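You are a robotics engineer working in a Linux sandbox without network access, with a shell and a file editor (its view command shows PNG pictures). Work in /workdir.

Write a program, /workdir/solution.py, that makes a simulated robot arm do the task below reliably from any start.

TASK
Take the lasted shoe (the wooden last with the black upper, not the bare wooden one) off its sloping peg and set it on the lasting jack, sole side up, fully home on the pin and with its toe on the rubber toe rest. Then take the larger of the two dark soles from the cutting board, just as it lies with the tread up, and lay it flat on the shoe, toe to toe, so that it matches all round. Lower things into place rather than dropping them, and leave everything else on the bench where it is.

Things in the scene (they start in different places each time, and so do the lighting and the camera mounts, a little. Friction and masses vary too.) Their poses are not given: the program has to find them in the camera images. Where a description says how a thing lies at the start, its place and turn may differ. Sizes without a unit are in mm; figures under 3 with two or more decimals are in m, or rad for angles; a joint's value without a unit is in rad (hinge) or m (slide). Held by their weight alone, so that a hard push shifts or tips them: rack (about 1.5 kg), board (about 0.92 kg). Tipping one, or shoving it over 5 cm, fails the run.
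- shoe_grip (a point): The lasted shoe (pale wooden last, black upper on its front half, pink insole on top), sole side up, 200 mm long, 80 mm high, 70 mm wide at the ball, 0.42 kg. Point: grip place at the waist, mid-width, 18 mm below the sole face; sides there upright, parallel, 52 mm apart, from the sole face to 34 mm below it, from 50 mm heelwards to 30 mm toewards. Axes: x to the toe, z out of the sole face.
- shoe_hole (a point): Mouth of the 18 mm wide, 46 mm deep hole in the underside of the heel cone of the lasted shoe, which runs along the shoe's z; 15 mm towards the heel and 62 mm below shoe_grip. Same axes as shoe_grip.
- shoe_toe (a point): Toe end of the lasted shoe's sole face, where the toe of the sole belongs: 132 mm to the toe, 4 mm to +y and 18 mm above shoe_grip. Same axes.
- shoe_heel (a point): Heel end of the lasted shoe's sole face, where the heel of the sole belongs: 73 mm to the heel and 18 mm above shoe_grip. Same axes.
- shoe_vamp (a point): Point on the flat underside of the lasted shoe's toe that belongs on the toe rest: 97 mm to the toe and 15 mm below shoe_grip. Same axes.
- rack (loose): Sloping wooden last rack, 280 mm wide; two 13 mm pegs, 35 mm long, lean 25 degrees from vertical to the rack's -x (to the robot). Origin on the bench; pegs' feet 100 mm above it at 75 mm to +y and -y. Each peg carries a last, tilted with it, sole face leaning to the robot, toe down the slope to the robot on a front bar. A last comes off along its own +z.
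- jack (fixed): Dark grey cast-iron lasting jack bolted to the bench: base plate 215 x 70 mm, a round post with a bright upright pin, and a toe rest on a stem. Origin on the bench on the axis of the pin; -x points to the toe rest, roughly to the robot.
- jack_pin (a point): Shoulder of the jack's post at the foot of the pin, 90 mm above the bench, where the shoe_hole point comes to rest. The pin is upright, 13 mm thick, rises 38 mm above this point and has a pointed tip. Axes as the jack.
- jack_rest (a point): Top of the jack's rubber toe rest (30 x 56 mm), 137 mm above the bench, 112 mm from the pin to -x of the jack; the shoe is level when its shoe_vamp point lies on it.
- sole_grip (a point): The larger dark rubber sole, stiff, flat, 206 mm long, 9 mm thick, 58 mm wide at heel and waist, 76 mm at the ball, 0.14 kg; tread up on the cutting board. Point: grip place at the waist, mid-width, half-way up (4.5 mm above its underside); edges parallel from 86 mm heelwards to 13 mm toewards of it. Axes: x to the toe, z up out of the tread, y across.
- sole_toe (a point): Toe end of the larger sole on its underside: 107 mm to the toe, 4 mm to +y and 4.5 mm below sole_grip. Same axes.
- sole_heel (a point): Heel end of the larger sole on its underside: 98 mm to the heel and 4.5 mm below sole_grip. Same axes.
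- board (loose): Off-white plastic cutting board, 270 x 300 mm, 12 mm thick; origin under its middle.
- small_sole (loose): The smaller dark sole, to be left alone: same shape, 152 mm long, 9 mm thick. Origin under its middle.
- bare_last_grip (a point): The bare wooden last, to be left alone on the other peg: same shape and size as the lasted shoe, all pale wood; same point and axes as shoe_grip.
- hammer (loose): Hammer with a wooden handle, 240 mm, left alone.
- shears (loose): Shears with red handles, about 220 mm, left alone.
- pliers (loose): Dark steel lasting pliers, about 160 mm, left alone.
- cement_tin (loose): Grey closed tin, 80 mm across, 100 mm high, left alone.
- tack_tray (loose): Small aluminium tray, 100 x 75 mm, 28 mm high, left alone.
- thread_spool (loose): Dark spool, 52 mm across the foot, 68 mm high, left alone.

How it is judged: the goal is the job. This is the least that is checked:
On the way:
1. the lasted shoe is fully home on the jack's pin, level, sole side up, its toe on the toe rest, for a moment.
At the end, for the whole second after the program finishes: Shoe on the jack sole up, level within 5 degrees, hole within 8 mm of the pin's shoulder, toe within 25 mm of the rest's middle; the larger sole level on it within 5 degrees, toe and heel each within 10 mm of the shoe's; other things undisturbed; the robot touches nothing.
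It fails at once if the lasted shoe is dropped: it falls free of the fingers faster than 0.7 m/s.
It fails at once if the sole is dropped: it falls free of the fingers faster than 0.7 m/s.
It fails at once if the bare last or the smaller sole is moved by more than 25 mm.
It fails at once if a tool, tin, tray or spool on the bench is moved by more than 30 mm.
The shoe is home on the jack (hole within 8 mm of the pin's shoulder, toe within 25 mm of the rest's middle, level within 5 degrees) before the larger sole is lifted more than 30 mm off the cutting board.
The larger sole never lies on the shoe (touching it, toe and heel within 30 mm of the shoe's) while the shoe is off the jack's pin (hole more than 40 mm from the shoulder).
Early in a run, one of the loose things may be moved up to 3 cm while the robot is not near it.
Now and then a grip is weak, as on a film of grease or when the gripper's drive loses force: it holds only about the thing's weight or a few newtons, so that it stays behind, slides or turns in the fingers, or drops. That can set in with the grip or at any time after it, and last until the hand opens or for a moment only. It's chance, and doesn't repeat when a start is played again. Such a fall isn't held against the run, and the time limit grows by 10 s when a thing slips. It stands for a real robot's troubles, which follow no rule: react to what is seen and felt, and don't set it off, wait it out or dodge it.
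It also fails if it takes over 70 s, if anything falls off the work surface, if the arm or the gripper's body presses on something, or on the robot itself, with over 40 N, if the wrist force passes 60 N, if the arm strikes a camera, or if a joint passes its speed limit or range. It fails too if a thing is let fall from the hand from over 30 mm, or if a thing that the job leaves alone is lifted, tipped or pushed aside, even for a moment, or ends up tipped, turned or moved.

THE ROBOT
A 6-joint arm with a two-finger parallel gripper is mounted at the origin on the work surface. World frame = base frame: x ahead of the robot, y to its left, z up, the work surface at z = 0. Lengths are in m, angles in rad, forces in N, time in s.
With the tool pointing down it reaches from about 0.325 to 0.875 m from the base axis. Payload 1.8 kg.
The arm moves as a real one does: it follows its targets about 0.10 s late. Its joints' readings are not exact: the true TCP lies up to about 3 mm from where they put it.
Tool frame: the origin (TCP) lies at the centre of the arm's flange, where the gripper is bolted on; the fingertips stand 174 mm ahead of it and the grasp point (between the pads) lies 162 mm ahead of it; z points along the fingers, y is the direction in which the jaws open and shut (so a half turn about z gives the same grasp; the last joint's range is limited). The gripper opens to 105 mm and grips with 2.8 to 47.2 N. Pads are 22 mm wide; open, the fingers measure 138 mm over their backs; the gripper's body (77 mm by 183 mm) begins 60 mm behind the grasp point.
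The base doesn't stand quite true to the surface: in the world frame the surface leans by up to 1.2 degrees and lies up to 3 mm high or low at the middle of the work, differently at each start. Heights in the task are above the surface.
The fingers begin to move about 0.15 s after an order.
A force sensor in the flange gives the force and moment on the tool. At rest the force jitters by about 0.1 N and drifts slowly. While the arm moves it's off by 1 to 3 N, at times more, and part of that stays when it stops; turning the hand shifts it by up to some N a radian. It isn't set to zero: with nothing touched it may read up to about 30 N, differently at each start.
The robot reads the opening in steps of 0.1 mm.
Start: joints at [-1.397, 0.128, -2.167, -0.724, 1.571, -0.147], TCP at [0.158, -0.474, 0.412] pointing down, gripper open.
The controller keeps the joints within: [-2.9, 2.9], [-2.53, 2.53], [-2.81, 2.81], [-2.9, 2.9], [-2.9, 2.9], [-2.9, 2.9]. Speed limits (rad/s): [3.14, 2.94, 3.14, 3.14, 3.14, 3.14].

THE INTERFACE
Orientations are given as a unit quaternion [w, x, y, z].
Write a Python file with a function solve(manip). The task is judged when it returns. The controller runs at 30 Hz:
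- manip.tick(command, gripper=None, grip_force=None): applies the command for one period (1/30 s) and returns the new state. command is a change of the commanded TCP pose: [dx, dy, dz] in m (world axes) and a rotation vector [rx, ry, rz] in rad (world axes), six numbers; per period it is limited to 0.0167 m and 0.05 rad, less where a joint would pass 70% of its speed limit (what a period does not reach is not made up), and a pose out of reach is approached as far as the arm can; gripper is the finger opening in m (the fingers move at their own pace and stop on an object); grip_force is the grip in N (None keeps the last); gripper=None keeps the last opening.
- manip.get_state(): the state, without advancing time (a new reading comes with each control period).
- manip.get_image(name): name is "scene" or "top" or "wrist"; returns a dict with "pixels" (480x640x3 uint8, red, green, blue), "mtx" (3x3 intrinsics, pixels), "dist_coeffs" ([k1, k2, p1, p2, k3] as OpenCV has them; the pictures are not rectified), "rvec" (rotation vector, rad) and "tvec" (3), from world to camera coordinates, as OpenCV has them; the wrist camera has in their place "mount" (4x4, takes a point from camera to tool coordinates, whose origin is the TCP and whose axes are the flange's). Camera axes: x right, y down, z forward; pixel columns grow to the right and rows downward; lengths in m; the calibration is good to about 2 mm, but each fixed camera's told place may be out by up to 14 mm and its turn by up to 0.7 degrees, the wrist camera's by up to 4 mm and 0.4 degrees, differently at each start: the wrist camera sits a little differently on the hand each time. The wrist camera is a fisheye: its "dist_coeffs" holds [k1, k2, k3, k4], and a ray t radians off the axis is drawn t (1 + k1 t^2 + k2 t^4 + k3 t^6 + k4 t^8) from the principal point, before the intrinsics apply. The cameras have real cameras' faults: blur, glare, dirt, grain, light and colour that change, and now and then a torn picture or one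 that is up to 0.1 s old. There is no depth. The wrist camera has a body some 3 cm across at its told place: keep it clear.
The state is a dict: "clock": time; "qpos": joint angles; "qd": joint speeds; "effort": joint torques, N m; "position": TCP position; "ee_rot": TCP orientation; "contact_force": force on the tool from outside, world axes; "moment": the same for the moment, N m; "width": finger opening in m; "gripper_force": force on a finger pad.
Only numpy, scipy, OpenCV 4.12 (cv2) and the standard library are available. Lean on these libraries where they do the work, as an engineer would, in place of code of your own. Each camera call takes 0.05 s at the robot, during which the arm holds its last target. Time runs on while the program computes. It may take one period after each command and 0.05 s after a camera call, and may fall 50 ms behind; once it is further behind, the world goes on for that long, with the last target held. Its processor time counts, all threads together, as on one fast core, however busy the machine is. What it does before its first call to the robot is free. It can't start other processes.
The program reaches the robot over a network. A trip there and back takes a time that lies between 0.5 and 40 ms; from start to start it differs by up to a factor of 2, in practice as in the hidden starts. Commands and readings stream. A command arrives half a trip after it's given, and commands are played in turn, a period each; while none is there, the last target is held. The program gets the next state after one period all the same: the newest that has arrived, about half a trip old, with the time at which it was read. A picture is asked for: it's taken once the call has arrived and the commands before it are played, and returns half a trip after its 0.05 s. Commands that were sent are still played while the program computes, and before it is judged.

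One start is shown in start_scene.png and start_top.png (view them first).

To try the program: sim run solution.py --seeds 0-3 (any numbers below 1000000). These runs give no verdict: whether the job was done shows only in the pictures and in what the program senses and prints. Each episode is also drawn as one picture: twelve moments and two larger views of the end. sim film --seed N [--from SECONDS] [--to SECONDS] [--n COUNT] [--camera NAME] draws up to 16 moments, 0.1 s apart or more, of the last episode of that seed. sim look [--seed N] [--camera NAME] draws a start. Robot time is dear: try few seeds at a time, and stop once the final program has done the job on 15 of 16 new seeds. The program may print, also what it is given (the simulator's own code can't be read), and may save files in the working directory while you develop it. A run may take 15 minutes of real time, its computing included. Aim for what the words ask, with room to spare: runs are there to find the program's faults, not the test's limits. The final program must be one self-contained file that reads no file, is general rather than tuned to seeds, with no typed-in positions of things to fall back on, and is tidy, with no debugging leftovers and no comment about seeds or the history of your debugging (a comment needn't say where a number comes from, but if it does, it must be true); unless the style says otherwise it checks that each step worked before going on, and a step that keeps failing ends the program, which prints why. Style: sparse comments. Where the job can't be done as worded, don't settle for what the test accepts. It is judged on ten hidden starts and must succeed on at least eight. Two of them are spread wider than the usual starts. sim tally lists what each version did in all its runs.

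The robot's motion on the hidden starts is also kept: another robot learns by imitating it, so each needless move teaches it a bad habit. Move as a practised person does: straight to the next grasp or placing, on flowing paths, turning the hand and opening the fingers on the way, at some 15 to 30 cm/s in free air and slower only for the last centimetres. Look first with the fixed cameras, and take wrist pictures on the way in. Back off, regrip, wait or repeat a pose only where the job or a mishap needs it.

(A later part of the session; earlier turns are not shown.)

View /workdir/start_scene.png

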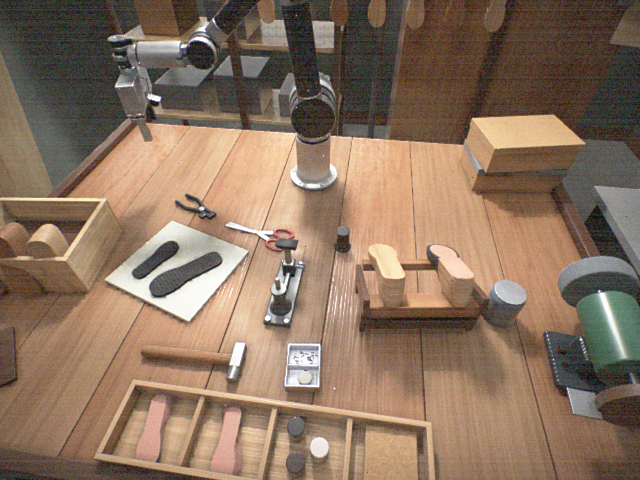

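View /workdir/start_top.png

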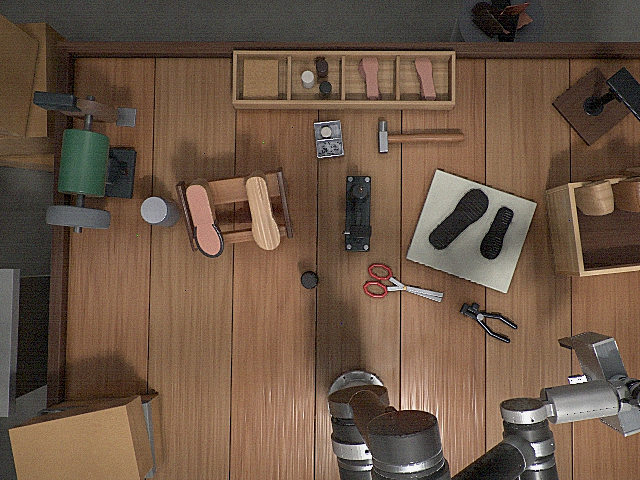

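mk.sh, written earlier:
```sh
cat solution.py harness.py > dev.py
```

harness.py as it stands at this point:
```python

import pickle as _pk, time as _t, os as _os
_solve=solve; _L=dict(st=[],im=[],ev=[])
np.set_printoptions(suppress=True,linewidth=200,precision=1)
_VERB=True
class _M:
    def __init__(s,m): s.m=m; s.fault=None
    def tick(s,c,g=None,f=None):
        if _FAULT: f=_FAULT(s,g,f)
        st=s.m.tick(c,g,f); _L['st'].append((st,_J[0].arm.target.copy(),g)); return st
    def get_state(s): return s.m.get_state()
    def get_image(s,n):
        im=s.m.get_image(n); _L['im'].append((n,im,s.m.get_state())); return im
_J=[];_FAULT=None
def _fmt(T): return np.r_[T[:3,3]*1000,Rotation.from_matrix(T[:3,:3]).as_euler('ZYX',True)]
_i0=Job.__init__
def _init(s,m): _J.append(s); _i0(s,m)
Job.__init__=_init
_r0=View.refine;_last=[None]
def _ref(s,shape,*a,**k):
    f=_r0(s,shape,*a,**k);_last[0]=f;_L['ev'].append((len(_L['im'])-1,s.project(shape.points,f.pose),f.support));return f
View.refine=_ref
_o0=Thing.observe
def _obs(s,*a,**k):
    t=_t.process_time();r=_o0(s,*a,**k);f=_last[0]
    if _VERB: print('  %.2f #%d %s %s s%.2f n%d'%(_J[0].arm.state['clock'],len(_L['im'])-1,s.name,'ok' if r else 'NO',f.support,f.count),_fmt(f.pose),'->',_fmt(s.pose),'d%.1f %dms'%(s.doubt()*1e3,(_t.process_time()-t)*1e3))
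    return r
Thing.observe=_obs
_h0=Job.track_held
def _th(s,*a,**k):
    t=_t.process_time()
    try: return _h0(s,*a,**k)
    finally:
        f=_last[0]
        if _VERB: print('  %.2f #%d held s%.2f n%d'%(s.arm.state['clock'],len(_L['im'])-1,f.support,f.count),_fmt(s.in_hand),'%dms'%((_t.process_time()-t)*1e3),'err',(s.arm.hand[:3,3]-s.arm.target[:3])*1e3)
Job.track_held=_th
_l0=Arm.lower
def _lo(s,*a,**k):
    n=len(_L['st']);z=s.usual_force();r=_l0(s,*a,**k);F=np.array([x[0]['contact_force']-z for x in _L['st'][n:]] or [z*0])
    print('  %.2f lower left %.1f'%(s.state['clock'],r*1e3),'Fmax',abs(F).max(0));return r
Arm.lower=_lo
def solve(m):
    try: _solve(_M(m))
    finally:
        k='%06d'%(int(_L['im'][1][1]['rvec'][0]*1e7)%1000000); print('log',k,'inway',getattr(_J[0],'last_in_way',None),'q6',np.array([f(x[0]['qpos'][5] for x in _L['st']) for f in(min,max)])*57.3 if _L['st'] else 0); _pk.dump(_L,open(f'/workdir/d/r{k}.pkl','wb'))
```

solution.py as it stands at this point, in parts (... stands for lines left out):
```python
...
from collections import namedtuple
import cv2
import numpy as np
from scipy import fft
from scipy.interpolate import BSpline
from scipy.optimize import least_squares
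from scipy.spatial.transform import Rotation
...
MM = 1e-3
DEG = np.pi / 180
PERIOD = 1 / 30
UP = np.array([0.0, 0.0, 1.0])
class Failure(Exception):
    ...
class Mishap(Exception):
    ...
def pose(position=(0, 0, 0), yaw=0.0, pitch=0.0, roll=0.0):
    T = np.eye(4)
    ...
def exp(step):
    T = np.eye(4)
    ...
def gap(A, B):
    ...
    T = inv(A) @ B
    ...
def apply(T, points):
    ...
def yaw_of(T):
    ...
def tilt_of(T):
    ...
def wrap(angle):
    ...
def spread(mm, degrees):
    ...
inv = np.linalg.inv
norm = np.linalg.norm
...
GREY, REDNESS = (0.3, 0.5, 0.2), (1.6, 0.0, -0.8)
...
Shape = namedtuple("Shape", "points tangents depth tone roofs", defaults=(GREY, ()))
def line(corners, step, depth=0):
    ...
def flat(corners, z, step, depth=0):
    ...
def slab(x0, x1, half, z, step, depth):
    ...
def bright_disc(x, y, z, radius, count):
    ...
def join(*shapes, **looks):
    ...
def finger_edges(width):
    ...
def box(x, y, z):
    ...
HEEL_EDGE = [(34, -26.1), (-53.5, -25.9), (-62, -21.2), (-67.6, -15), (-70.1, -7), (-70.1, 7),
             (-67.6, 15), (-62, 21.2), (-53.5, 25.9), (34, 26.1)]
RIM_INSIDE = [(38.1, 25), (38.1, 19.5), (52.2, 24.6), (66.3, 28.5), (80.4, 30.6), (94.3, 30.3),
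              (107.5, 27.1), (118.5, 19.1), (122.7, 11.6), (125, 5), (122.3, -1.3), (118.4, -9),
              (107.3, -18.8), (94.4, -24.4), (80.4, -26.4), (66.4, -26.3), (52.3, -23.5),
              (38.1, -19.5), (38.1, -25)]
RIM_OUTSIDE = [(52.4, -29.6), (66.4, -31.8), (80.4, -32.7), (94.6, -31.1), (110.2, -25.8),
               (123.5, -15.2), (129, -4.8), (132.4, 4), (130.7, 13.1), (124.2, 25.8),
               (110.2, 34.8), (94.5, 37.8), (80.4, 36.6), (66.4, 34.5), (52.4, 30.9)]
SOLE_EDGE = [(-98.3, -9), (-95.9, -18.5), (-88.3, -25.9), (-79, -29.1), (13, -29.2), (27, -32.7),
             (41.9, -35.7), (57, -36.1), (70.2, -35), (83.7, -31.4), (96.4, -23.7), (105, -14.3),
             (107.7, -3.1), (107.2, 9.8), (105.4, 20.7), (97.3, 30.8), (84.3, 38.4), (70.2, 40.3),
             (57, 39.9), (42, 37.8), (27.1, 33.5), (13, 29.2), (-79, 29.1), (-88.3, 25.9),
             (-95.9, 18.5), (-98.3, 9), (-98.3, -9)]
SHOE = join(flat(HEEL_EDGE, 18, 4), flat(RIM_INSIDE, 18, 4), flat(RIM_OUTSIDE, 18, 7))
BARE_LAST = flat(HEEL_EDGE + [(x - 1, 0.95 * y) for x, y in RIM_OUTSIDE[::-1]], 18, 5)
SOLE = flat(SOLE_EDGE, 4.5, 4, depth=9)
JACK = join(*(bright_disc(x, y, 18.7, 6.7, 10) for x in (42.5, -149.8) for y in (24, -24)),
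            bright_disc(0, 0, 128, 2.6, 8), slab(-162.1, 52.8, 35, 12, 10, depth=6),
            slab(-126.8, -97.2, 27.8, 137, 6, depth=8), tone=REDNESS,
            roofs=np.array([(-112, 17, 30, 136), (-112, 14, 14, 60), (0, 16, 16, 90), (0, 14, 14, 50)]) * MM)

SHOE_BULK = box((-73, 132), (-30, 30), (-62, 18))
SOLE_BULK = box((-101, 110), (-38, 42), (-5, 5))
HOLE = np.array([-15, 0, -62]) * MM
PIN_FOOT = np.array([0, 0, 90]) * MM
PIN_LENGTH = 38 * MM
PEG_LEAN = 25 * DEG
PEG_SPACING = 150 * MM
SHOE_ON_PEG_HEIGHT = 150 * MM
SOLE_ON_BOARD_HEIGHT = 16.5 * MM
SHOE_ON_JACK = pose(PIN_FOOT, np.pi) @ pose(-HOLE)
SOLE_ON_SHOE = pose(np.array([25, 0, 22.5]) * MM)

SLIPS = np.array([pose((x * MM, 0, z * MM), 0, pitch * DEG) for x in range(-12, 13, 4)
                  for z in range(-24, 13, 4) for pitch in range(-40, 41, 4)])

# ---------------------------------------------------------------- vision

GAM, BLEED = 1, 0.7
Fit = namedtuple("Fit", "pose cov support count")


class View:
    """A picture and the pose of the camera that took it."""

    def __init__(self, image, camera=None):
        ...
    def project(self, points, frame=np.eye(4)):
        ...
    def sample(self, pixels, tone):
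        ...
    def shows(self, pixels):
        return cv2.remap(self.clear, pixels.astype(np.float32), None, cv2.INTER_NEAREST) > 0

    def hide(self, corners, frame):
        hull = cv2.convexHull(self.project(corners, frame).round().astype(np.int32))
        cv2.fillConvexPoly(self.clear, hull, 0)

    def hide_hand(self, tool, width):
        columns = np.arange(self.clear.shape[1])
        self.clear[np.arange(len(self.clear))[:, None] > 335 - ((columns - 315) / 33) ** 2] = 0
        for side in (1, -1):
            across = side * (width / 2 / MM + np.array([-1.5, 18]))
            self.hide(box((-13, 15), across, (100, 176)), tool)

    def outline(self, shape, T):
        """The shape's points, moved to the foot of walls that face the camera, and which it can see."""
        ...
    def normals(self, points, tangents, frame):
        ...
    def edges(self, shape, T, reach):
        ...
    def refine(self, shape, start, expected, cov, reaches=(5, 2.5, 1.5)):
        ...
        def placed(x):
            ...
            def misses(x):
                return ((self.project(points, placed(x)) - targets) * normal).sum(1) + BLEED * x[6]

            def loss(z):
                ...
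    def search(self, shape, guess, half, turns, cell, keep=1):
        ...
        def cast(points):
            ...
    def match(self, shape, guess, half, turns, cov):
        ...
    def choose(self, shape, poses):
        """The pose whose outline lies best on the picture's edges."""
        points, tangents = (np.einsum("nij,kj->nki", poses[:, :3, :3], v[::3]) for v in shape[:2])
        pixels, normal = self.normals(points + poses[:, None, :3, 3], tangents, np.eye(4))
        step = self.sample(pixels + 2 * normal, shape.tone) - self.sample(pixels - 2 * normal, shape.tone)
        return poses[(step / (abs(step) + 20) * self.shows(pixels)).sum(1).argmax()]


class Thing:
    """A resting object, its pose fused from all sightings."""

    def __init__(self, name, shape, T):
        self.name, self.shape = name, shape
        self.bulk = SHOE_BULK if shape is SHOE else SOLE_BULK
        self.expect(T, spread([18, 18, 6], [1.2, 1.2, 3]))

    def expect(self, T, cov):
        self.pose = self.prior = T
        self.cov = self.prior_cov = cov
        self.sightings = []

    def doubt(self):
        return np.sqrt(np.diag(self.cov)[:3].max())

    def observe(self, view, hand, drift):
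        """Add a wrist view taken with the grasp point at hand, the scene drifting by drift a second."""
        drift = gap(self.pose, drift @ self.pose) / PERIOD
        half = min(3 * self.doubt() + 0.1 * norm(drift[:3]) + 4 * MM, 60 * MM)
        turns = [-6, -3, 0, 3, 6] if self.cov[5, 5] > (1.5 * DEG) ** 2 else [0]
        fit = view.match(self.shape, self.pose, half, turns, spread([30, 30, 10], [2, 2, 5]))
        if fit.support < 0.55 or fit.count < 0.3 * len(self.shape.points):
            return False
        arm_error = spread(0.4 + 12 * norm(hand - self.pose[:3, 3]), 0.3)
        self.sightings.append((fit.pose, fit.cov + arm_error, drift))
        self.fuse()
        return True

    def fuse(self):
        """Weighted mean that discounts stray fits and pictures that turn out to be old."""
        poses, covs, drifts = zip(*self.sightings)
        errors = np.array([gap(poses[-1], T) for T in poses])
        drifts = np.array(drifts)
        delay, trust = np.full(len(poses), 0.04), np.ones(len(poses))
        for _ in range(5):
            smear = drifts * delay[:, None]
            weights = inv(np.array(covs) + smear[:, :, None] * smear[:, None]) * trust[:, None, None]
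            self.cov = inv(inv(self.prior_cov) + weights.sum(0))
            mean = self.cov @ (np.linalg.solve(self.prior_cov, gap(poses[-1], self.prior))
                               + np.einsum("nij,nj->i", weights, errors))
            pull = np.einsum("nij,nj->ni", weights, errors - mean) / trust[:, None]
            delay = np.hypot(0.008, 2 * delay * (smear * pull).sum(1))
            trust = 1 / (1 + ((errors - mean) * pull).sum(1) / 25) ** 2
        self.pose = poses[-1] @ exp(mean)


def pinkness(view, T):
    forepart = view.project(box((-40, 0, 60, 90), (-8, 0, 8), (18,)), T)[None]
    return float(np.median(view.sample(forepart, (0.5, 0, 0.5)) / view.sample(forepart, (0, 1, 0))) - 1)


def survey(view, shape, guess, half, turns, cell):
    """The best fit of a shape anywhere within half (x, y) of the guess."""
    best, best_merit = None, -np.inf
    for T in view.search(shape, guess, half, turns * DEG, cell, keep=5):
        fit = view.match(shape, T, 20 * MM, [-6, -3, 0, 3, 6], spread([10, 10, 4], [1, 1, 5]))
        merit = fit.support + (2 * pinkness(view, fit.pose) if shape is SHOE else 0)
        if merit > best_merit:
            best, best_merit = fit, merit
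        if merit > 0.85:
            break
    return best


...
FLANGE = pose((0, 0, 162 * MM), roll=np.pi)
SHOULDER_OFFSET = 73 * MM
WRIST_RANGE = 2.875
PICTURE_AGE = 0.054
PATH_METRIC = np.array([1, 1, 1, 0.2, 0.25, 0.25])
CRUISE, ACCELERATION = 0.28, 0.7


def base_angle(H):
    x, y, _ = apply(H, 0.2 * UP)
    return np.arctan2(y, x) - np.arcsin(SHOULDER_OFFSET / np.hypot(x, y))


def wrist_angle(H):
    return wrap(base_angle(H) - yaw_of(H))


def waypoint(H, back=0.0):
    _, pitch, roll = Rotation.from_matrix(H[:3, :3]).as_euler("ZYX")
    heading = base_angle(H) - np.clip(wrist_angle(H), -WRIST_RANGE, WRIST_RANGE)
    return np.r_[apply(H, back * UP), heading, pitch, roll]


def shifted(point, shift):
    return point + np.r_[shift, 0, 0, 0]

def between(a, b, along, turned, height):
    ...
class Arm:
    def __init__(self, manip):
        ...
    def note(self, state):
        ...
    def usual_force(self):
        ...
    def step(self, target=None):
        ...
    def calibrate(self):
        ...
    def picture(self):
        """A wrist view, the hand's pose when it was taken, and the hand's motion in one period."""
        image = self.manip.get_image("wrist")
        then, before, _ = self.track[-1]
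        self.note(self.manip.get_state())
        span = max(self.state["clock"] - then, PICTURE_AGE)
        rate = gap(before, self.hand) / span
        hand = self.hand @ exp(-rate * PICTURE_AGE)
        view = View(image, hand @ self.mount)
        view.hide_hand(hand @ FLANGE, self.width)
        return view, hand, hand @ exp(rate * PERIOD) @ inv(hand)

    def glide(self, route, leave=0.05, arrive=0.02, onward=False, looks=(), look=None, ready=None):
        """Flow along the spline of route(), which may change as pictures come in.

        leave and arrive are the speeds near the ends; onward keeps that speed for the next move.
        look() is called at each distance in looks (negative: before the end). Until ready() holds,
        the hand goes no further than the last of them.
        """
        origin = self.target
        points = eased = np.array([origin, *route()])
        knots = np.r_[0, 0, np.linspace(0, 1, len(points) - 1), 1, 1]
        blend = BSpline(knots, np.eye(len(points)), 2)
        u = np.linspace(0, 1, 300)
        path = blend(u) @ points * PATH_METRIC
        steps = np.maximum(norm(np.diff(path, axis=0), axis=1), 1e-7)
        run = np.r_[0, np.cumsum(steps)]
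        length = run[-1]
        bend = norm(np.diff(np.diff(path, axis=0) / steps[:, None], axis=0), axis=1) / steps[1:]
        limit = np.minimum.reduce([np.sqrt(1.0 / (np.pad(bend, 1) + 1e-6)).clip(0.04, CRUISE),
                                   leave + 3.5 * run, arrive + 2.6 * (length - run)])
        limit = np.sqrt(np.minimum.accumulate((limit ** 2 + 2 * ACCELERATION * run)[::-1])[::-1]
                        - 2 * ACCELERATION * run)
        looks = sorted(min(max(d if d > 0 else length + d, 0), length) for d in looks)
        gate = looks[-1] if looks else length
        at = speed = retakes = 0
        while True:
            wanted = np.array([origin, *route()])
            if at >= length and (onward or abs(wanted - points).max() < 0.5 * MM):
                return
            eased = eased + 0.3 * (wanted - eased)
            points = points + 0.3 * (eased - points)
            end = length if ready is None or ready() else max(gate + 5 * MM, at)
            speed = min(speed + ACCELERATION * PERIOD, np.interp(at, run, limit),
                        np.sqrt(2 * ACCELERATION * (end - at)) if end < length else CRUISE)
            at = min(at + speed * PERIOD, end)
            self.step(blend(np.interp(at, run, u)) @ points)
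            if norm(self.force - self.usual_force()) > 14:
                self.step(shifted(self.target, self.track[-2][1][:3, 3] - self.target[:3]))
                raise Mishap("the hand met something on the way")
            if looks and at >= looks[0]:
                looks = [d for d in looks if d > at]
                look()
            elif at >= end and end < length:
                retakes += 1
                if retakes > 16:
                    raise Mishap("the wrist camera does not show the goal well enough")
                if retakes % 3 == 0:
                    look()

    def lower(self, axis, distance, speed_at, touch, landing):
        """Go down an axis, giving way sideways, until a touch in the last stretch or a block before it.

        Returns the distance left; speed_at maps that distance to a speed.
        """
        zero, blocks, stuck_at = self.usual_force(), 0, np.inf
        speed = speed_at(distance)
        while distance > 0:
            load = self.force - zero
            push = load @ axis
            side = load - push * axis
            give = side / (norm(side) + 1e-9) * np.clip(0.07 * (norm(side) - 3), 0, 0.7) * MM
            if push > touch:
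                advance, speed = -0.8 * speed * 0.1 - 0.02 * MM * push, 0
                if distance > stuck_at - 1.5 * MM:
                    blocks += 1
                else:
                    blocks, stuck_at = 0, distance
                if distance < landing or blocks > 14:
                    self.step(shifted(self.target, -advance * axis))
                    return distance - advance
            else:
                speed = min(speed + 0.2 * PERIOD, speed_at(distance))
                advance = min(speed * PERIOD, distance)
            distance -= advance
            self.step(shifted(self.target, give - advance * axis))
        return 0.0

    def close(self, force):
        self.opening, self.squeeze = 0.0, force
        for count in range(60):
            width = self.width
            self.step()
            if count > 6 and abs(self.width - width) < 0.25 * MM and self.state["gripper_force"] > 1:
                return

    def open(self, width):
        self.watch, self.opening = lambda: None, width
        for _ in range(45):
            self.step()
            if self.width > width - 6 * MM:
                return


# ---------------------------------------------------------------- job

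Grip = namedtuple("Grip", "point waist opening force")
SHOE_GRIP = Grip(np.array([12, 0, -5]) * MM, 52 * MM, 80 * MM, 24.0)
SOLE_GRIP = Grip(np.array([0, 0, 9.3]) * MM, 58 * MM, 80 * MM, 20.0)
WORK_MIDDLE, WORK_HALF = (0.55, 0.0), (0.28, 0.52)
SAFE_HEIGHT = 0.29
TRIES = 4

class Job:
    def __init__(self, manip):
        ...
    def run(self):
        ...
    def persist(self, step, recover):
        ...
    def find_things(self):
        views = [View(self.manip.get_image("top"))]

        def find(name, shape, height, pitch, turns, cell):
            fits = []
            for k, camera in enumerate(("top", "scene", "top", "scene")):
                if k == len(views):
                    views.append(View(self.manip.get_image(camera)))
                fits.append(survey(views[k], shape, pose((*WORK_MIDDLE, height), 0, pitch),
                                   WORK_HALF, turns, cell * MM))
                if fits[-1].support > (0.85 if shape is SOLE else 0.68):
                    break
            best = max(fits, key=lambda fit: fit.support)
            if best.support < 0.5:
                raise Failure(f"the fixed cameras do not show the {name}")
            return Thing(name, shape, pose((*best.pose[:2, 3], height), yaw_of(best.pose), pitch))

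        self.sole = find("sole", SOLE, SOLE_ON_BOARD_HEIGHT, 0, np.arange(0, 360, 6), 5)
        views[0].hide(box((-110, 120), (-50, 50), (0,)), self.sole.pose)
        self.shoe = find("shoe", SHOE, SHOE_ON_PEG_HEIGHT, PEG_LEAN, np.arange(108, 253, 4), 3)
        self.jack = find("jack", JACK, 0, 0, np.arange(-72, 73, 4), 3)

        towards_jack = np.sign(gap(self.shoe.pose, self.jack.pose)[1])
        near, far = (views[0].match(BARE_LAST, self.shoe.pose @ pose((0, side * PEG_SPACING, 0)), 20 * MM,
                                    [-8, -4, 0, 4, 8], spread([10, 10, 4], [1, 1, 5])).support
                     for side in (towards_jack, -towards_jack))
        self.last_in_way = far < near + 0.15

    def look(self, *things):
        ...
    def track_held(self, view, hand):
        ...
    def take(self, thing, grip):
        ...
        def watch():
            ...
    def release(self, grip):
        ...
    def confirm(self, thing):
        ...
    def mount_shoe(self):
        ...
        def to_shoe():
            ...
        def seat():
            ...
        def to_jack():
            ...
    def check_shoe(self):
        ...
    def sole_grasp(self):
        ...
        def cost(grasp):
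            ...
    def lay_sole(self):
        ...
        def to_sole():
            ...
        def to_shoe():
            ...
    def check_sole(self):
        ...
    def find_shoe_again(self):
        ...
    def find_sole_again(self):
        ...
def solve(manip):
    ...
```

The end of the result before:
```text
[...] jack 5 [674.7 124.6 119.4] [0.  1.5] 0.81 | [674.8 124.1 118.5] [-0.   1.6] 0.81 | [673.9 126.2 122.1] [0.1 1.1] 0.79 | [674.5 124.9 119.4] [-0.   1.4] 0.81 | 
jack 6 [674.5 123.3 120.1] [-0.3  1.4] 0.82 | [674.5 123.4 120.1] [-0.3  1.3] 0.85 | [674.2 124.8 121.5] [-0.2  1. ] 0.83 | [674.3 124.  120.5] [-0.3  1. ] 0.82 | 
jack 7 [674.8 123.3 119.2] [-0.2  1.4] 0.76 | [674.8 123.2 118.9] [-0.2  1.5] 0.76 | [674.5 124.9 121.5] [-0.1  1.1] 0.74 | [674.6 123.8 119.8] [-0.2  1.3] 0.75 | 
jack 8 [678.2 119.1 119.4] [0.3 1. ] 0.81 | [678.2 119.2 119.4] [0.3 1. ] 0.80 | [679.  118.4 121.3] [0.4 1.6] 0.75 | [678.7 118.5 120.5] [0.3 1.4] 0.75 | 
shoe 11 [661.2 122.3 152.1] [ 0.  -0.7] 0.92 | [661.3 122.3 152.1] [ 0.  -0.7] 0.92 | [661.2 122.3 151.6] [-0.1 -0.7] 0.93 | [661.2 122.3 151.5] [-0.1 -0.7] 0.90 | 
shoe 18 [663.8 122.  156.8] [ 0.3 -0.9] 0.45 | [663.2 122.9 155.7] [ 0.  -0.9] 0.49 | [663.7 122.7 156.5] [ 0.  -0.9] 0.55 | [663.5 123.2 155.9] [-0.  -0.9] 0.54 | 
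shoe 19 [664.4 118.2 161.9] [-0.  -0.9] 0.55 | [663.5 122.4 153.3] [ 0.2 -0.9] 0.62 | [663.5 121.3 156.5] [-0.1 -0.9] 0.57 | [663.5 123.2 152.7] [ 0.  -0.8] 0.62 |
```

```bash
cd /workdir; python3 - <<'E'
s=open('solution.py').read()
s=s.replace("GAM, BLEED = 1, 0.7\n","").replace("** GAM","** 2").replace("BLEED * x[6]","x[6]")
s=s.replace("step = self.sample(pixels + 2 * normal, shape.tone) - self.sample(pixels - 2 * normal, shape.tone)","step = self.sample(pixels + 4 * normal, shape.tone) - self.sample(pixels - 4 * normal, shape.tone)")
s=s.replace('''    def hide_hand(self, tool, width):
        columns = np.arange(self.clear.shape[1])
        self.clear[np.arange(len(self.clear))[:, None] > 335 - ((columns - 315) / 33) ** 2] = 0
''','''    def hide_gripper_body(self):
        rows, columns = np.ogrid[:len(self.clear), :self.clear.shape[1]]
        self.clear[rows > 335 - ((columns - 315) / 33) ** 2] = 0

    def hide_fingers(self, tool, width):
''')
s=s.replace("view.hide_hand(hand @ FLANGE, self.width)","view.hide_gripper_body()")
a=s.index("class Thing:");b=s.index("    def fuse(")
s=s[:a]+'''class Thing:
    """A resting object, its pose fused from all sightings."""

    def __init__(self, name, shape, T, cov):
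        self.name, self.shape = name, shape
        self.expect(T, cov)

    def expect(self, T, cov):
        self.pose = self.prior = T
        self.cov = self.prior_cov = cov
        self.sightings = []

    def doubt(self):
        return np.sqrt(np.diag(self.cov)[:3].max())

    def observe(self, view, hand, motion):
        """Add a wrist view, taken with the hand at that pose and making that motion each period."""
        drift = gap(self.pose, motion @ self.pose) / PERIOD
        half = min(3 * self.doubt() + 0.1 * norm(drift[:3]) + 4 * MM, 60 * MM)
        turns = [-9, -6, -3, 0, 3, 6, 9] if self.cov[5, 5] > (2 * DEG) ** 2 else [0]
        guess = pose(yaw=yaw_of(self.pose) - yaw_of(self.prior)) @ self.prior
        guess[:3, 3] = self.pose[:3, 3]
        loose = spread([30, 30, 10], [0, 0, 5])
        loose[3:5, 3:5] = self.prior_cov[3:5, 3:5]
        fit = view.match(self.shape, guess, half, turns, loose)
        if fit.support < 0.5 or fit.count < 0.25 * len(self.shape.points):
            return False
        arm_error = 0.3 + 7 * norm(hand[:3, 3] - self.pose[:3, 3])
        arm_error += 4 * np.arccos(min(hand[:3, 2] @ self.pose[:3, 2], 1))
        sight = np.r_[apply(inv(fit.pose), view.camera[:3, 3]), 0, 0, 0]
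        depth_error = sight * (0.002 + 0.03 * norm(drift[:3]))
        cov = fit.cov + spread(arm_error, [0.6, 0.6, 0.3]) + np.outer(depth_error, depth_error)
        self.sightings.append((fit.pose, cov, drift))
        self.fuse()
        return True

'''+s[b:]
s=s.replace("delay, trust = np.full(len(poses), 0.04), np.ones(len(poses))","delay, trust = np.full(len(poses), 0.025), np.ones(len(poses))")
s=s.replace("delay = np.hypot(0.008, 2 * delay * (smear * pull).sum(1))","delay = np.hypot(0.008, 1.5 * delay * (smear * pull).sum(1))")
s=s.replace("def survey(view, shape, guess, half, turns, cell):","def survey(view, shape, guess, half, turns, cell, cov=spread([10, 10, 4], [1, 1, 5])):").replace("fit = view.match(shape, T, 20 * MM, [-6, -3, 0, 3, 6], spread([10, 10, 4], [1, 1, 5]))","fit = view.match(shape, T, 20 * MM, [-6, -3, 0, 3, 6], cov)")
s=s.replace('''def wrist_angle(H):
    return wrap(base_angle(H) - yaw_of(H))


def waypoint(H, back=0.0):
    _, pitch, roll = Rotation.from_matrix(H[:3, :3]).as_euler("ZYX")
    heading = base_angle(H) - np.clip(wrist_angle(H), -WRIST_RANGE, WRIST_RANGE)
''','''def wrist_angle(H, near=0.0):
    return near + wrap(base_angle(H) - yaw_of(H) - near)


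def waypoint(H, back=0.0, wrist=0.0):
    """The pose H drawn back along the fingers, as far as the last joint allows on the side of wrist."""
    _, pitch, roll = Rotation.from_matrix(H[:3, :3]).as_euler("ZYX")
    heading = base_angle(H) - np.clip(wrist_angle(H, wrist), -WRIST_RANGE, WRIST_RANGE)
''')
a=s.index("        at = speed = retakes = 0");b=s.index("            at = min(at + speed")
s=s[:a]+'''        at = speed = retakes = 0
        while True:
            wanted = np.array([origin, *route()])
            pending = norm((wanted - points)[-1] * PATH_METRIC)
            if at >= length and pending < (1.5 if onward else 0.4) * MM:
                return
            change = 0.4 * (wanted - eased)
            eased = eased + change / max(1, norm(change * PATH_METRIC, axis=1).max() / (5 * MM))
            points = points + 0.4 * (eased - points)
            end = length if ready is None or ready() else max(gate + 5 * MM, at)
            allowed = min(np.interp(at, run, limit), (length - at + 5 * MM) * CRUISE / (pending + 1e-9) / 3,
                          np.sqrt(2 * ACCELERATION * (end - at)) if end < length else CRUISE)
            speed = min(speed + ACCELERATION * PERIOD, allowed)
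'''+s[b:]
a=s.index("    def lower(");b=s.index("    def close(")
s=s[:a]+'''    def lower(self, axis, speeds, touch, landing=np.inf):
        """Go down an axis, holding the line unless pushed aside; speeds maps mm left to mm/s.

        Stops at a touch within landing of the end, or when blocked before. Returns the distance left.
        """
        def across(v):
            return v - axis * (v @ axis)

        zero, blocked = self.usual_force(), 0
        left = max(speeds) * MM
        speed, start = speeds[max(speeds)] * MM, shifted(self.target, -left * axis)
        aim, nudge = np.zeros(3), np.zeros(3)
        while left > 0:
            load, off = self.force - zero, across(self.hand[:3, 3] - start[:3])
            push, side = load @ axis, norm(across(load))
            if side > 3.5:
                aim = off + across(load) * min(0.25, 2 / side) * MM
            nudge += 0.25 * (2 * aim - off - nudge)
            if push > touch + (0 if left < landing else min(side, 10)):
                blocked += 1
                left, speed = left + 0.1 * speed + 0.1 * MM, 0
                if left < landing or blocked > 20:
                    self.step(shifted(start, nudge + left * axis))
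                    return left
            else:
                wanted = np.interp(left / MM, *zip(*sorted(speeds.items()))) * MM
                speed = min(speed + 0.15 * PERIOD, wanted if side < 3.5 else min(wanted, 0.02))
                left = max(left - speed * PERIOD, 0)
            self.step(shifted(start, nudge + left * axis))
        return 0.0

'''+s[b:]
s=s.replace("""self.step()
            if count > 6 and abs(self.width - width) < 0.25 * MM and self.state["gripper_force"] > 1:""","""self.step()
            if count > 8 and abs(self.width - width) < 0.25 * MM:""")
s=s.replace("if self.width > width - 6 * MM:","if self.width > width - 10 * MM:")
a=s.index("Grip = namedtuple")
s=s[:a]+'''Grip = namedtuple("Grip", "point waist opening force bulk")
SHOE_GRIP = Grip(np.array([16, 0, -3]) * MM, 52 * MM, 80 * MM, 26.0, box((-73, 132), (-30, 30), (-62, 18)))
SOLE_GRIP = Grip(np.array([1, 0, 9.0]) * MM, 58 * MM, 80 * MM, 22.0, box((-101, 110), (-34, 36), (-5, 5)))
WORK_MIDDLE, WORK_HALF = (0.55, 0.0), (0.28, 0.52)
SAFE_HEIGHT = 0.29
TRIES = 5


class Job:
    def __init__(self, manip):
        self.manip, self.arm = manip, Arm(manip)
        self.held = self.grip = self.in_hand = self.taken_at = None

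    def run(self):
        self.arm.calibrate()
        self.find_things()
        self.persist(self.mount_shoe, self.recover_shoe)
        self.sole.expect(self.on_bench(self.sole.pose), self.sole.cov)
        self.persist(self.lay_sole, self.recover_sole)
        print("Done: the shoe is home on the jack and the sole lies on it.")

    def persist(self, step, recover):
        for attempt in range(TRIES):
            try:
                if attempt:
                    recover()
                return step()
            except Mishap as mishap:
                why = mishap
                print(f"{self.arm.state['clock']:.1f} s: {why}")
        raise Failure(f"{TRIES} tries failed; at the last, {why}")

    # ---- seeing

    def find_things(self):
        views = [View(self.manip.get_image("top"))]

        def find(name, shape, height, pitch, turns, cell, tilt):
            fits = []
            for k, camera in enumerate(("top", "scene", "top", "scene")):
                if k == len(views):
                    views.append(View(self.manip.get_image(camera)))
                fits.append(survey(views[k], shape, pose((*WORK_MIDDLE, height), 0, pitch),
                                   WORK_HALF, turns, cell * MM))
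                if fits[-1].support > (0.85 if shape is SOLE else 0.68):
                    break
            best = max(fits, key=lambda fit: fit.support)
            if best.support < 0.5:
                raise Failure(f"the fixed cameras do not show the {name}")
            return Thing(name, shape, pose((*best.pose[:2, 3], height), yaw_of(best.pose), pitch),
                         spread([18, 18, 8], [*tilt, 3]))

        self.sole = find("sole", SOLE, SOLE_ON_BOARD_HEIGHT, 0, np.arange(0, 360, 6), 5, (0.3, 0.4))
        views[0].hide(box((-110, 120), (-50, 50), (0,)), self.sole.pose)
        self.shoe = find("shoe", SHOE, SHOE_ON_PEG_HEIGHT, PEG_LEAN, np.arange(108, 253, 4), 3, (0.4, 1))
        self.jack = find("jack", JACK, 0, 0, np.arange(-72, 73, 4), 3, (0.8, 0.8))

        towards_jack = np.sign(gap(self.shoe.pose, self.jack.pose)[1])
        near, far = (views[0].match(BARE_LAST, self.shoe.pose @ pose((0, side * PEG_SPACING, 0)), 20 * MM,
                                    [-8, -4, 0, 4, 8], spread([10, 10, 4], [1, 1, 5])).support
                     for side in (towards_jack, -towards_jack))
        self.last_in_way = far < near + 0.15

    def on_bench(self, T):
        """The pose T laid parallel to the bench, whose lean the jack shows."""
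        level = self.jack.pose @ pose(yaw=yaw_of(T) - yaw_of(self.jack.pose))
        level[:3, 3] = T[:3, 3]
        return level

    def look(self, *things):
        view, hand, motion = self.arm.picture()
        if self.held:
            self.track_held(view, hand)
            view.hide(self.grip.bulk, hand @ self.in_hand)
        view.hide_fingers(hand @ FLANGE, self.arm.width)
        return all([thing.observe(view, hand, motion) for thing in things])

    def sees(self, thing):
        return any(self.look(thing) for _ in range(3))

    def track_held(self, view, hand):
        """Measure the held thing's pose in the hand, following it if it has slid or turned."""
        shape, T = self.held.shape, hand @ self.in_hand
        fit = view.refine(shape, T, T, spread([3, 1, 3], [0.3, 2, 1]), (4, 2, 1.5))
        if fit.support < 0.65:
            start = view.choose(shape, hand @ SLIPS @ self.as_taken)
            other = view.refine(shape, start, start, spread([5, 1, 5], [0.3, 5, 1.5]), (10, 6, 3, 1.5))
            if other.support > max(fit.support + 0.15, 0.6) and other.count > fit.count:
                fit = other
        if fit.support > 0.5:
            self.hold_at(inv(hand) @ fit.pose)

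    def hold_at(self, T):
        """The jaws keep a thing centred and upright between them."""
        yaw, pitch, _ = Rotation.from_matrix(T[:3, :3]).as_euler("ZYX")
        self.in_hand = pose(T[:3, 3] * [1, 0, 1], yaw, pitch)

    # ---- handling

    def take(self, thing, grip, *also_seen):
        arm = self.arm
        arm.close(grip.force)
        if abs(arm.width - grip.waist) > 5 * MM:
            raise Mishap(f"the fingers closed to {arm.width / MM:.0f} mm, not on the {thing.name}'s waist")
        self.held, self.grip, self.taken_at = thing, grip, arm.target
        self.hold_at(inv(arm.hand) @ thing.pose)
        self.as_taken = self.in_hand
        self.look(*also_seen)
        self.as_taken = self.in_hand
        arm.watch = self.watch_grip
        self.watch_grip()

    def just_lifted(self):
        return norm(self.arm.hand[:3, 3] - self.taken_at[:3]) < 32 * MM

    def watch_grip(self):
        name = self.held.name
        if self.arm.width < self.grip.waist - 8 * MM:
            self.held, self.arm.watch = None, lambda: None
            raise Mishap(f"the {name} slipped out of the fingers")
        slip = norm(gap(self.as_taken, self.in_hand) * [1, 1, 1, 0.05, 0.05, 0.05])
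        if self.just_lifted() and (slip > 5 * MM or self.arm.state["gripper_force"] < 0.4 * self.grip.force):
            self.arm.watch = lambda: None
            raise Mishap(f"the grip on the {name} is too weak")

    def release(self):
        self.held.expect(self.arm.hand @ self.in_hand, spread([3, 3, 3], [0.7, 2, 1.5]))
        self.held = None
        self.arm.open(self.grip.opening)

    def put_back(self):
        """Set a barely lifted thing down again where it lay."""
        arm, thing = self.arm, self.held
        arm.watch = lambda: None
        axis, back = arm.hand[:3, 2], self.taken_at
        distance = (arm.target[:3] - back[:3]) @ axis
        if distance > 6 * MM:
            arm.glide(lambda: [between(arm_start, back, 0.5, 0.5, (arm_start[2] + back[2]) / 2), back])
        self.held = None
        arm.open(self.grip.opening)
        thing.expect(thing.pose, spread(4, [0.5, 1.5, 2.5]))

    def rise(self, height):
        start = self.arm.target
        self.arm.glide(lambda: [shifted(start, 0.03 * self.axis_of(start)), np.r_[start[:2], height, start[3:]]],
                       arrive=0.08)

    # ---- the shoe

    def mount_shoe(self):
        if not self.held:
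            self.pick_shoe()
        self.seat_shoe()
        self.release()
        if not self.sees(self.shoe):
            raise Mishap("the shoe is not seen on the jack")
        self.check_shoe()

    def pick_shoe(self):
        arm, shoe = self.arm, self.shoe
        start, grasp, last = arm.target, pose(SHOE_GRIP.point, np.pi), 15
        away = norm(start[:3] - shoe.pose[:3, 3])

        def route():
            H = shoe.pose @ grasp
            if away < 0.2:
                return [waypoint(H, min(0.08, max(away / 2, last * MM))), waypoint(H, last * MM)]
            middle = between(start, waypoint(H, 0.11), 0.5, 0.6, SAFE_HEIGHT)
            middle[:2] *= max(1, 0.5 / norm(middle[:2]))
            return [middle, waypoint(H, 0.16), waypoint(H, 0.06), waypoint(H, last * MM)]

        arm.opening = SHOE_GRIP.opening
        arm.glide(route, leave=CRUISE, arrive=0.055, onward=True, looks=(-0.42, -0.24, -0.11, -0.05),
                  look=lambda: self.look(shoe, self.jack), ready=lambda: shoe.doubt() < 3 * MM)
        if arm.lower(shoe.pose[:3, 2], {last: 55, 0: 18}, 6.0) > 8 * MM:
            raise Mishap("the fingers met something beside the shoe")
        self.take(shoe, SHOE_GRIP, self.jack)

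    def seat_shoe(self):
        arm, jack = self.arm, self.jack
        start, on_peg = arm.target, self.just_lifted()
        lift = (arm.hand @ self.in_hand)[:3, :3] @ [-0.03, 0, 1]
        entry, spare = PIN_LENGTH + 10 * MM, 5 * MM
        away = norm(start[:2] - jack.pose[:2, 3])
        over_last = self.last_in_way and away > 0.15

        def route():
            end, up = waypoint(jack.pose @ SHOE_ON_JACK @ inv(self.in_hand)), jack.pose[:3, 2]
            landing = [shifted(end, up * (entry + 0.03)), shifted(end, up * entry)]
            if not on_peg:
                return [between(start, end, 0.6, 0.9, max(start[2], landing[0][2])), *landing]
            top = shifted(start, lift * (0.11 if over_last else 0.07))
            if over_last:
                across = [between(top, end, 0.1, 0.5, SAFE_HEIGHT), between(top, end, 0.7, 0.95, SAFE_HEIGHT)]
            else:
                across = [between(top, end, 0.35, 0.75, landing[0][2] + 0.01)]
            return [shifted(start, lift * 0.03), shifted(start, lift * 0.07), *across, *landing]

        arm.glide(route, leave=0.04, arrive=0.04, onward=True, looks=(0.02, -0.125, -0.02),
                  look=lambda: self.look(jack), ready=lambda: jack.doubt() < 2.5 * MM)
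        speeds = {(entry + spare) / MM: 40, 42: 32, 34: 32, 28: 50, 16: 45, 8: 13, 0: 13}
        left = arm.lower(jack.pose[:3, 2], speeds, 5.5, landing=spare + 7 * MM)
        if not 0 < left < spare + 4 * MM:
            self.look()
            if (apply(inv(jack.pose) @ arm.hand @ self.in_hand, HOLE) - PIN_FOOT)[2] > 12 * MM:
                raise Mishap("the shoe does not go down on the pin")

    def check_shoe(self):
        off = gap(self.jack.pose @ SHOE_ON_JACK, self.shoe.pose)
        hole = apply(inv(self.jack.pose) @ self.shoe.pose, HOLE) - PIN_FOOT
        print(f"Shoe: hole {norm(hole[:2]) / MM:.1f} mm beside and {hole[2] / MM:.1f} mm above the pin's foot, "
              f"tilt {norm(off[3:5]) / DEG:.1f} deg, turn {off[5] / DEG:.1f} deg")
        if norm(hole[:2]) > 10 * MM or hole[2] > 5 * MM or norm(off[3:5]) > 4 * DEG or abs(off[5]) > 6 * DEG:
            raise Mishap("the shoe is not home on the jack")

    def recover_shoe(self):
        arm, shoe, jack = self.arm, self.shoe, self.jack
        if self.held and self.just_lifted():
            self.put_back()
            if self.sees(shoe):
                return
        if self.held:
            clear = max(arm.target[2], jack.pose[2, 3] + 0.24)
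            aside = waypoint(jack.pose @ pose((0, -0.11, 0)) @ SHOE_ON_JACK @ inv(self.in_hand))
            self.withdraw(np.r_[aside[:2], clear, aside[3:]])
            jack.expect(jack.pose, spread(4, [0.5, 0.5, 1]))
            self.sees(jack)
            return
        arm.open(SHOE_GRIP.opening)
        for T in sorted((self.on_peg, jack.pose @ SHOE_ON_JACK), key=lambda T: norm(T[:3, 3] - arm.target[:3])):
            shoe.expect(T, spread(10, [2, 4, 4]))
            if self.sees(shoe):
                return
            self.withdraw(waypoint(T @ pose(SHOE_GRIP.point, np.pi), 0.13))
            if self.sees(shoe):
                return
        raise Failure("the shoe has fallen and lies neither on its peg nor on the jack")

    # ---- the sole

    def lay_sole(self):
        if not self.held:
            self.pick_sole()
        self.place_sole()
        self.release()
        self.withdraw(shifted(self.arm.target, 0.06 * UP))
        if not self.sees(self.sole):
            raise Mishap("the sole is not seen on the shoe")
        self.check_sole()

    def sole_grasp(self):
        """The way round to grip the sole that leaves the last joint best able to lay it on the shoe."""
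        def cost(grasp):
            pick, place = (abs(wrist_angle(T @ grasp)) for T in (self.sole.pose, self.shoe.pose @ SOLE_ON_SHOE))
            return pick > WRIST_RANGE - 0.015, max(place, WRIST_RANGE), pick + place

        return min((pose(SOLE_GRIP.point, turn) for turn in (np.pi, 0)), key=cost)

    def pick_sole(self):
        arm, shoe, sole = self.arm, self.shoe, self.sole
        start, grasp, last = arm.target, self.sole_grasp(), 12
        wrist = wrist_angle(sole.pose @ grasp)
        turn = abs(waypoint(sole.pose @ grasp, 0, wrist)[3] - start[3])
        height = max(start[2], shoe.pose[2, 3] + 0.075)
        close_by = norm(start[:2] - sole.pose[:2, 3]) < 0.05 and turn < 0.5
        shoe_shown = start[2] < height and sole.pose[2, 3] < 0.1 and not close_by

        def route():
            H = sole.pose @ grasp
            end = waypoint(H, last * MM, wrist)
            if close_by:
                return [between(start, end, 1, 1, max(end[2], (start[2] + end[2]) / 2)), end]
            return [between(start, end, 0, 0, height), between(start, end, 0.5, 0.6, height),
                    between(start, end, 1, 1, min(height, end[2] + 0.11 + 0.03 * turn)),
                    waypoint(H, 0.04, wrist), end]

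        def look():
            leaving = shoe_shown and norm(arm.hand[:2, 3] - start[:2]) < 0.03
            self.look(shoe if leaving else sole)

        arm.opening = SOLE_GRIP.opening
        arm.glide(route, leave=0.08, arrive=0.04, onward=True, looks=(0.04,) * shoe_shown + (-0.2, -0.1, -0.025),
                  look=look, ready=lambda: sole.doubt() < 2.2 * MM)
        left = arm.lower(sole.pose[:3, 2], {last: 40, 3: 14, 0: 12}, 4.0)
        if left > 7 * MM:
            raise Mishap("the fingers met something beside the sole")
        if left:
            arm.step(shifted(arm.target, 1.5 * MM * UP))
        self.take(sole, SOLE_GRIP)

    def place_sole(self):
        arm, shoe = self.arm, self.shoe
        start, last, spare = arm.target, 14 * MM, 4 * MM
        wrist = wrist_angle(shoe.pose @ SOLE_ON_SHOE @ inv(self.in_hand))
        height = shoe.pose[2, 3] + 0.085
        on_shoe = start[2] > shoe.pose[2, 3] and norm(start[:2] - shoe.pose[:2, 3]) < 0.1

        def route():
            end = waypoint(shoe.pose @ SOLE_ON_SHOE @ inv(self.in_hand), 0, wrist)
            up = shoe.pose[:3, 2]
            if on_shoe:
                return [shifted(start, last * up), shifted(end, 1.3 * last * up), shifted(end, last * up)]
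            return [shifted(start, 0.05 * UP), between(start, end, 0.1, 0.1, height),
                    between(start, end, 0.6, 0.85, height), shifted(end, 0.05 * up), shifted(end, last * up)]

        arm.glide(route, leave=0.06, arrive=0.04, onward=True, looks=(-0.005,) if on_shoe else (0.02, -0.13, -0.02),
                  look=lambda: self.look(*([] if on_shoe else [shoe])))
        arm.lower(shoe.pose[:3, 2], {(last + spare) / MM: 40, 7: 12, 0: 12}, 3.0)

    def check_sole(self):
        off = inv(self.shoe.pose @ SOLE_ON_SHOE) @ self.sole.pose
        toe, heel = norm((apply(off, SOLE_ENDS) - SOLE_ENDS) * [1, 1, 0.5], axis=1)
        print(f"Sole: toe {toe / MM:.1f} mm and heel {heel / MM:.1f} mm from the shoe's, "
              f"tilt {tilt_of(off) / DEG:.1f} deg")
        if max(toe, heel) > 5 * MM or tilt_of(off) > 4 * DEG:
            raise Mishap("the sole does not match the shoe")

    def recover_sole(self):
        arm, shoe, sole = self.arm, self.shoe, self.sole
        if self.held and self.just_lifted():
            self.put_back()
        if self.held:
            self.withdraw(np.r_[arm.target[:2], max(arm.target[2], shoe.pose[2, 3] + 0.085), arm.target[3:]])
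            return
        arm.open(SOLE_GRIP.opening)
        sole.expect(sole.pose, spread(6, [0.5, 1.5, 3]))
        if self.sees(sole):
            return
        lost_at = arm.target
        for x in (lost_at[0] - 0.05, lost_at[0] - 0.15):
            self.withdraw(waypoint(pose((max(x, 0.38), lost_at[1], SAFE_HEIGHT))))
            if self.search_sole():
                return
        raise Failure("the sole has fallen and is not seen lying flat within reach")

    def search_sole(self):
        arm, shoe, sole = self.arm, self.shoe, self.sole
        view, hand, _ = arm.picture()
        view.hide_fingers(hand @ FLANGE, arm.width)
        turns, loose = np.arange(0, 360, 6), spread([10, 10, 12], [2, 5, 5])
        places = [(pose((*apply(hand, np.array([0.05, 0, 0]))[:2], 0.012)), 0.28),
                  (pose((shoe.pose @ SOLE_ON_SHOE)[:3, 3]), 0.07)]
        fits = [survey(view, SOLE, guess, half, turns, 4 * MM, loose) for guess, half in places]
        fit = max(fits, key=lambda fit: fit.count)
        if fit.support < 0.65 or fit.count < 0.5 * len(SOLE.points):
            return False
        if tilt_of(fit.pose) < 3 * DEG:
            sole.expect(self.on_bench(fit.pose), spread(8, [0.5, 1.5, 2]))
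        else:
            sole.expect(fit.pose, spread(8, [2, 3, 2]))
        shoe.expect(shoe.pose, spread(1.5, [0.3, 0.5, 2.5]))
        return True


def solve(manip):
    try:
        Job(manip).run()
    except Failure as failure:
        print(f"Stopped: {failure}")
'''
a=s.index("    def put_back(");b=s.index("    # ---- the shoe")
s=s[:a]+'''    def put_back(self):
        """Set a barely lifted thing down again where it lay."""
        arm, thing = self.arm, self.held
        arm.watch = lambda: None
        lifted = (arm.target - self.taken_at)[:3]
        if norm(lifted) > 2 * MM:
            arm.settle()
            arm.lower(lifted / norm(lifted), {norm(lifted) / MM: 40, 0: 15}, 9.0)
        self.held = None
        arm.open(self.grip.opening)
        thing.expect(thing.pose, spread(4, [0.5, 1.5, 2.5]))

    def withdraw(self, goal):
        """Leave along the fingers, then pass over everything to the goal."""
        start, axis = self.arm.target, self.arm.hand[:3, 2]
        climb = np.clip(goal[2] - start[2], 0.004, 0.08)
        route = [shifted(start, axis * climb / 2), goal]
        if norm((goal - start)[:2]) > 0.05:
            route[1:1] = [between(start, goal, 0.1, 0.1, max(goal[2], start[2]))]
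        self.arm.glide(lambda: route, leave=0.08, arrive=0.06)
        self.arm.settle()

'''+s[b:]
s=s.replace("    def close(self, force):","""    def settle(self):
        for _ in range(4):
            self.step()

    def close(self, force):""")
s=s.replace("        towards_jack = np.sign","        self.on_peg = self.shoe.pose\n        towards_jack = np.sign")
s=s.replace("SHOE_BULK = box((-73, 132), (-30, 30), (-62, 18))\nSOLE_BULK = box((-101, 110), (-38, 42), (-5, 5))\n","SOLE_ENDS = np.array([(107, 4, -4.5), (-98, 0, -4.5)]) * MM\n")
open('solution.py','w').write(s)
h=open('harness.py').read()
h=h.replace("def _fmt(T): return np.r_[T[:3,3]*1000,","def _fmt(T,z=0): return np.r_[apply(T,z*UP)*1000,").replace("_fmt(f.pose),'->',_fmt(s.pose)","_fmt(f.pose,.12*(s.name=='jack')),'->',_fmt(s.pose,.12*(s.name=='jack'))")
h=h.replace("'Fmax',abs(F).max(0));","'Fmax',abs(F).max(0),'took %.1f'%(len(F)/30),'at',s.hand[:3,3]*1e3,'from',_L['st'][n-1][1][:3]*1e3);")
open('harness.py','w').write(h)
E
sh mk.sh; sim run dev.py --seeds 1,6,7
```

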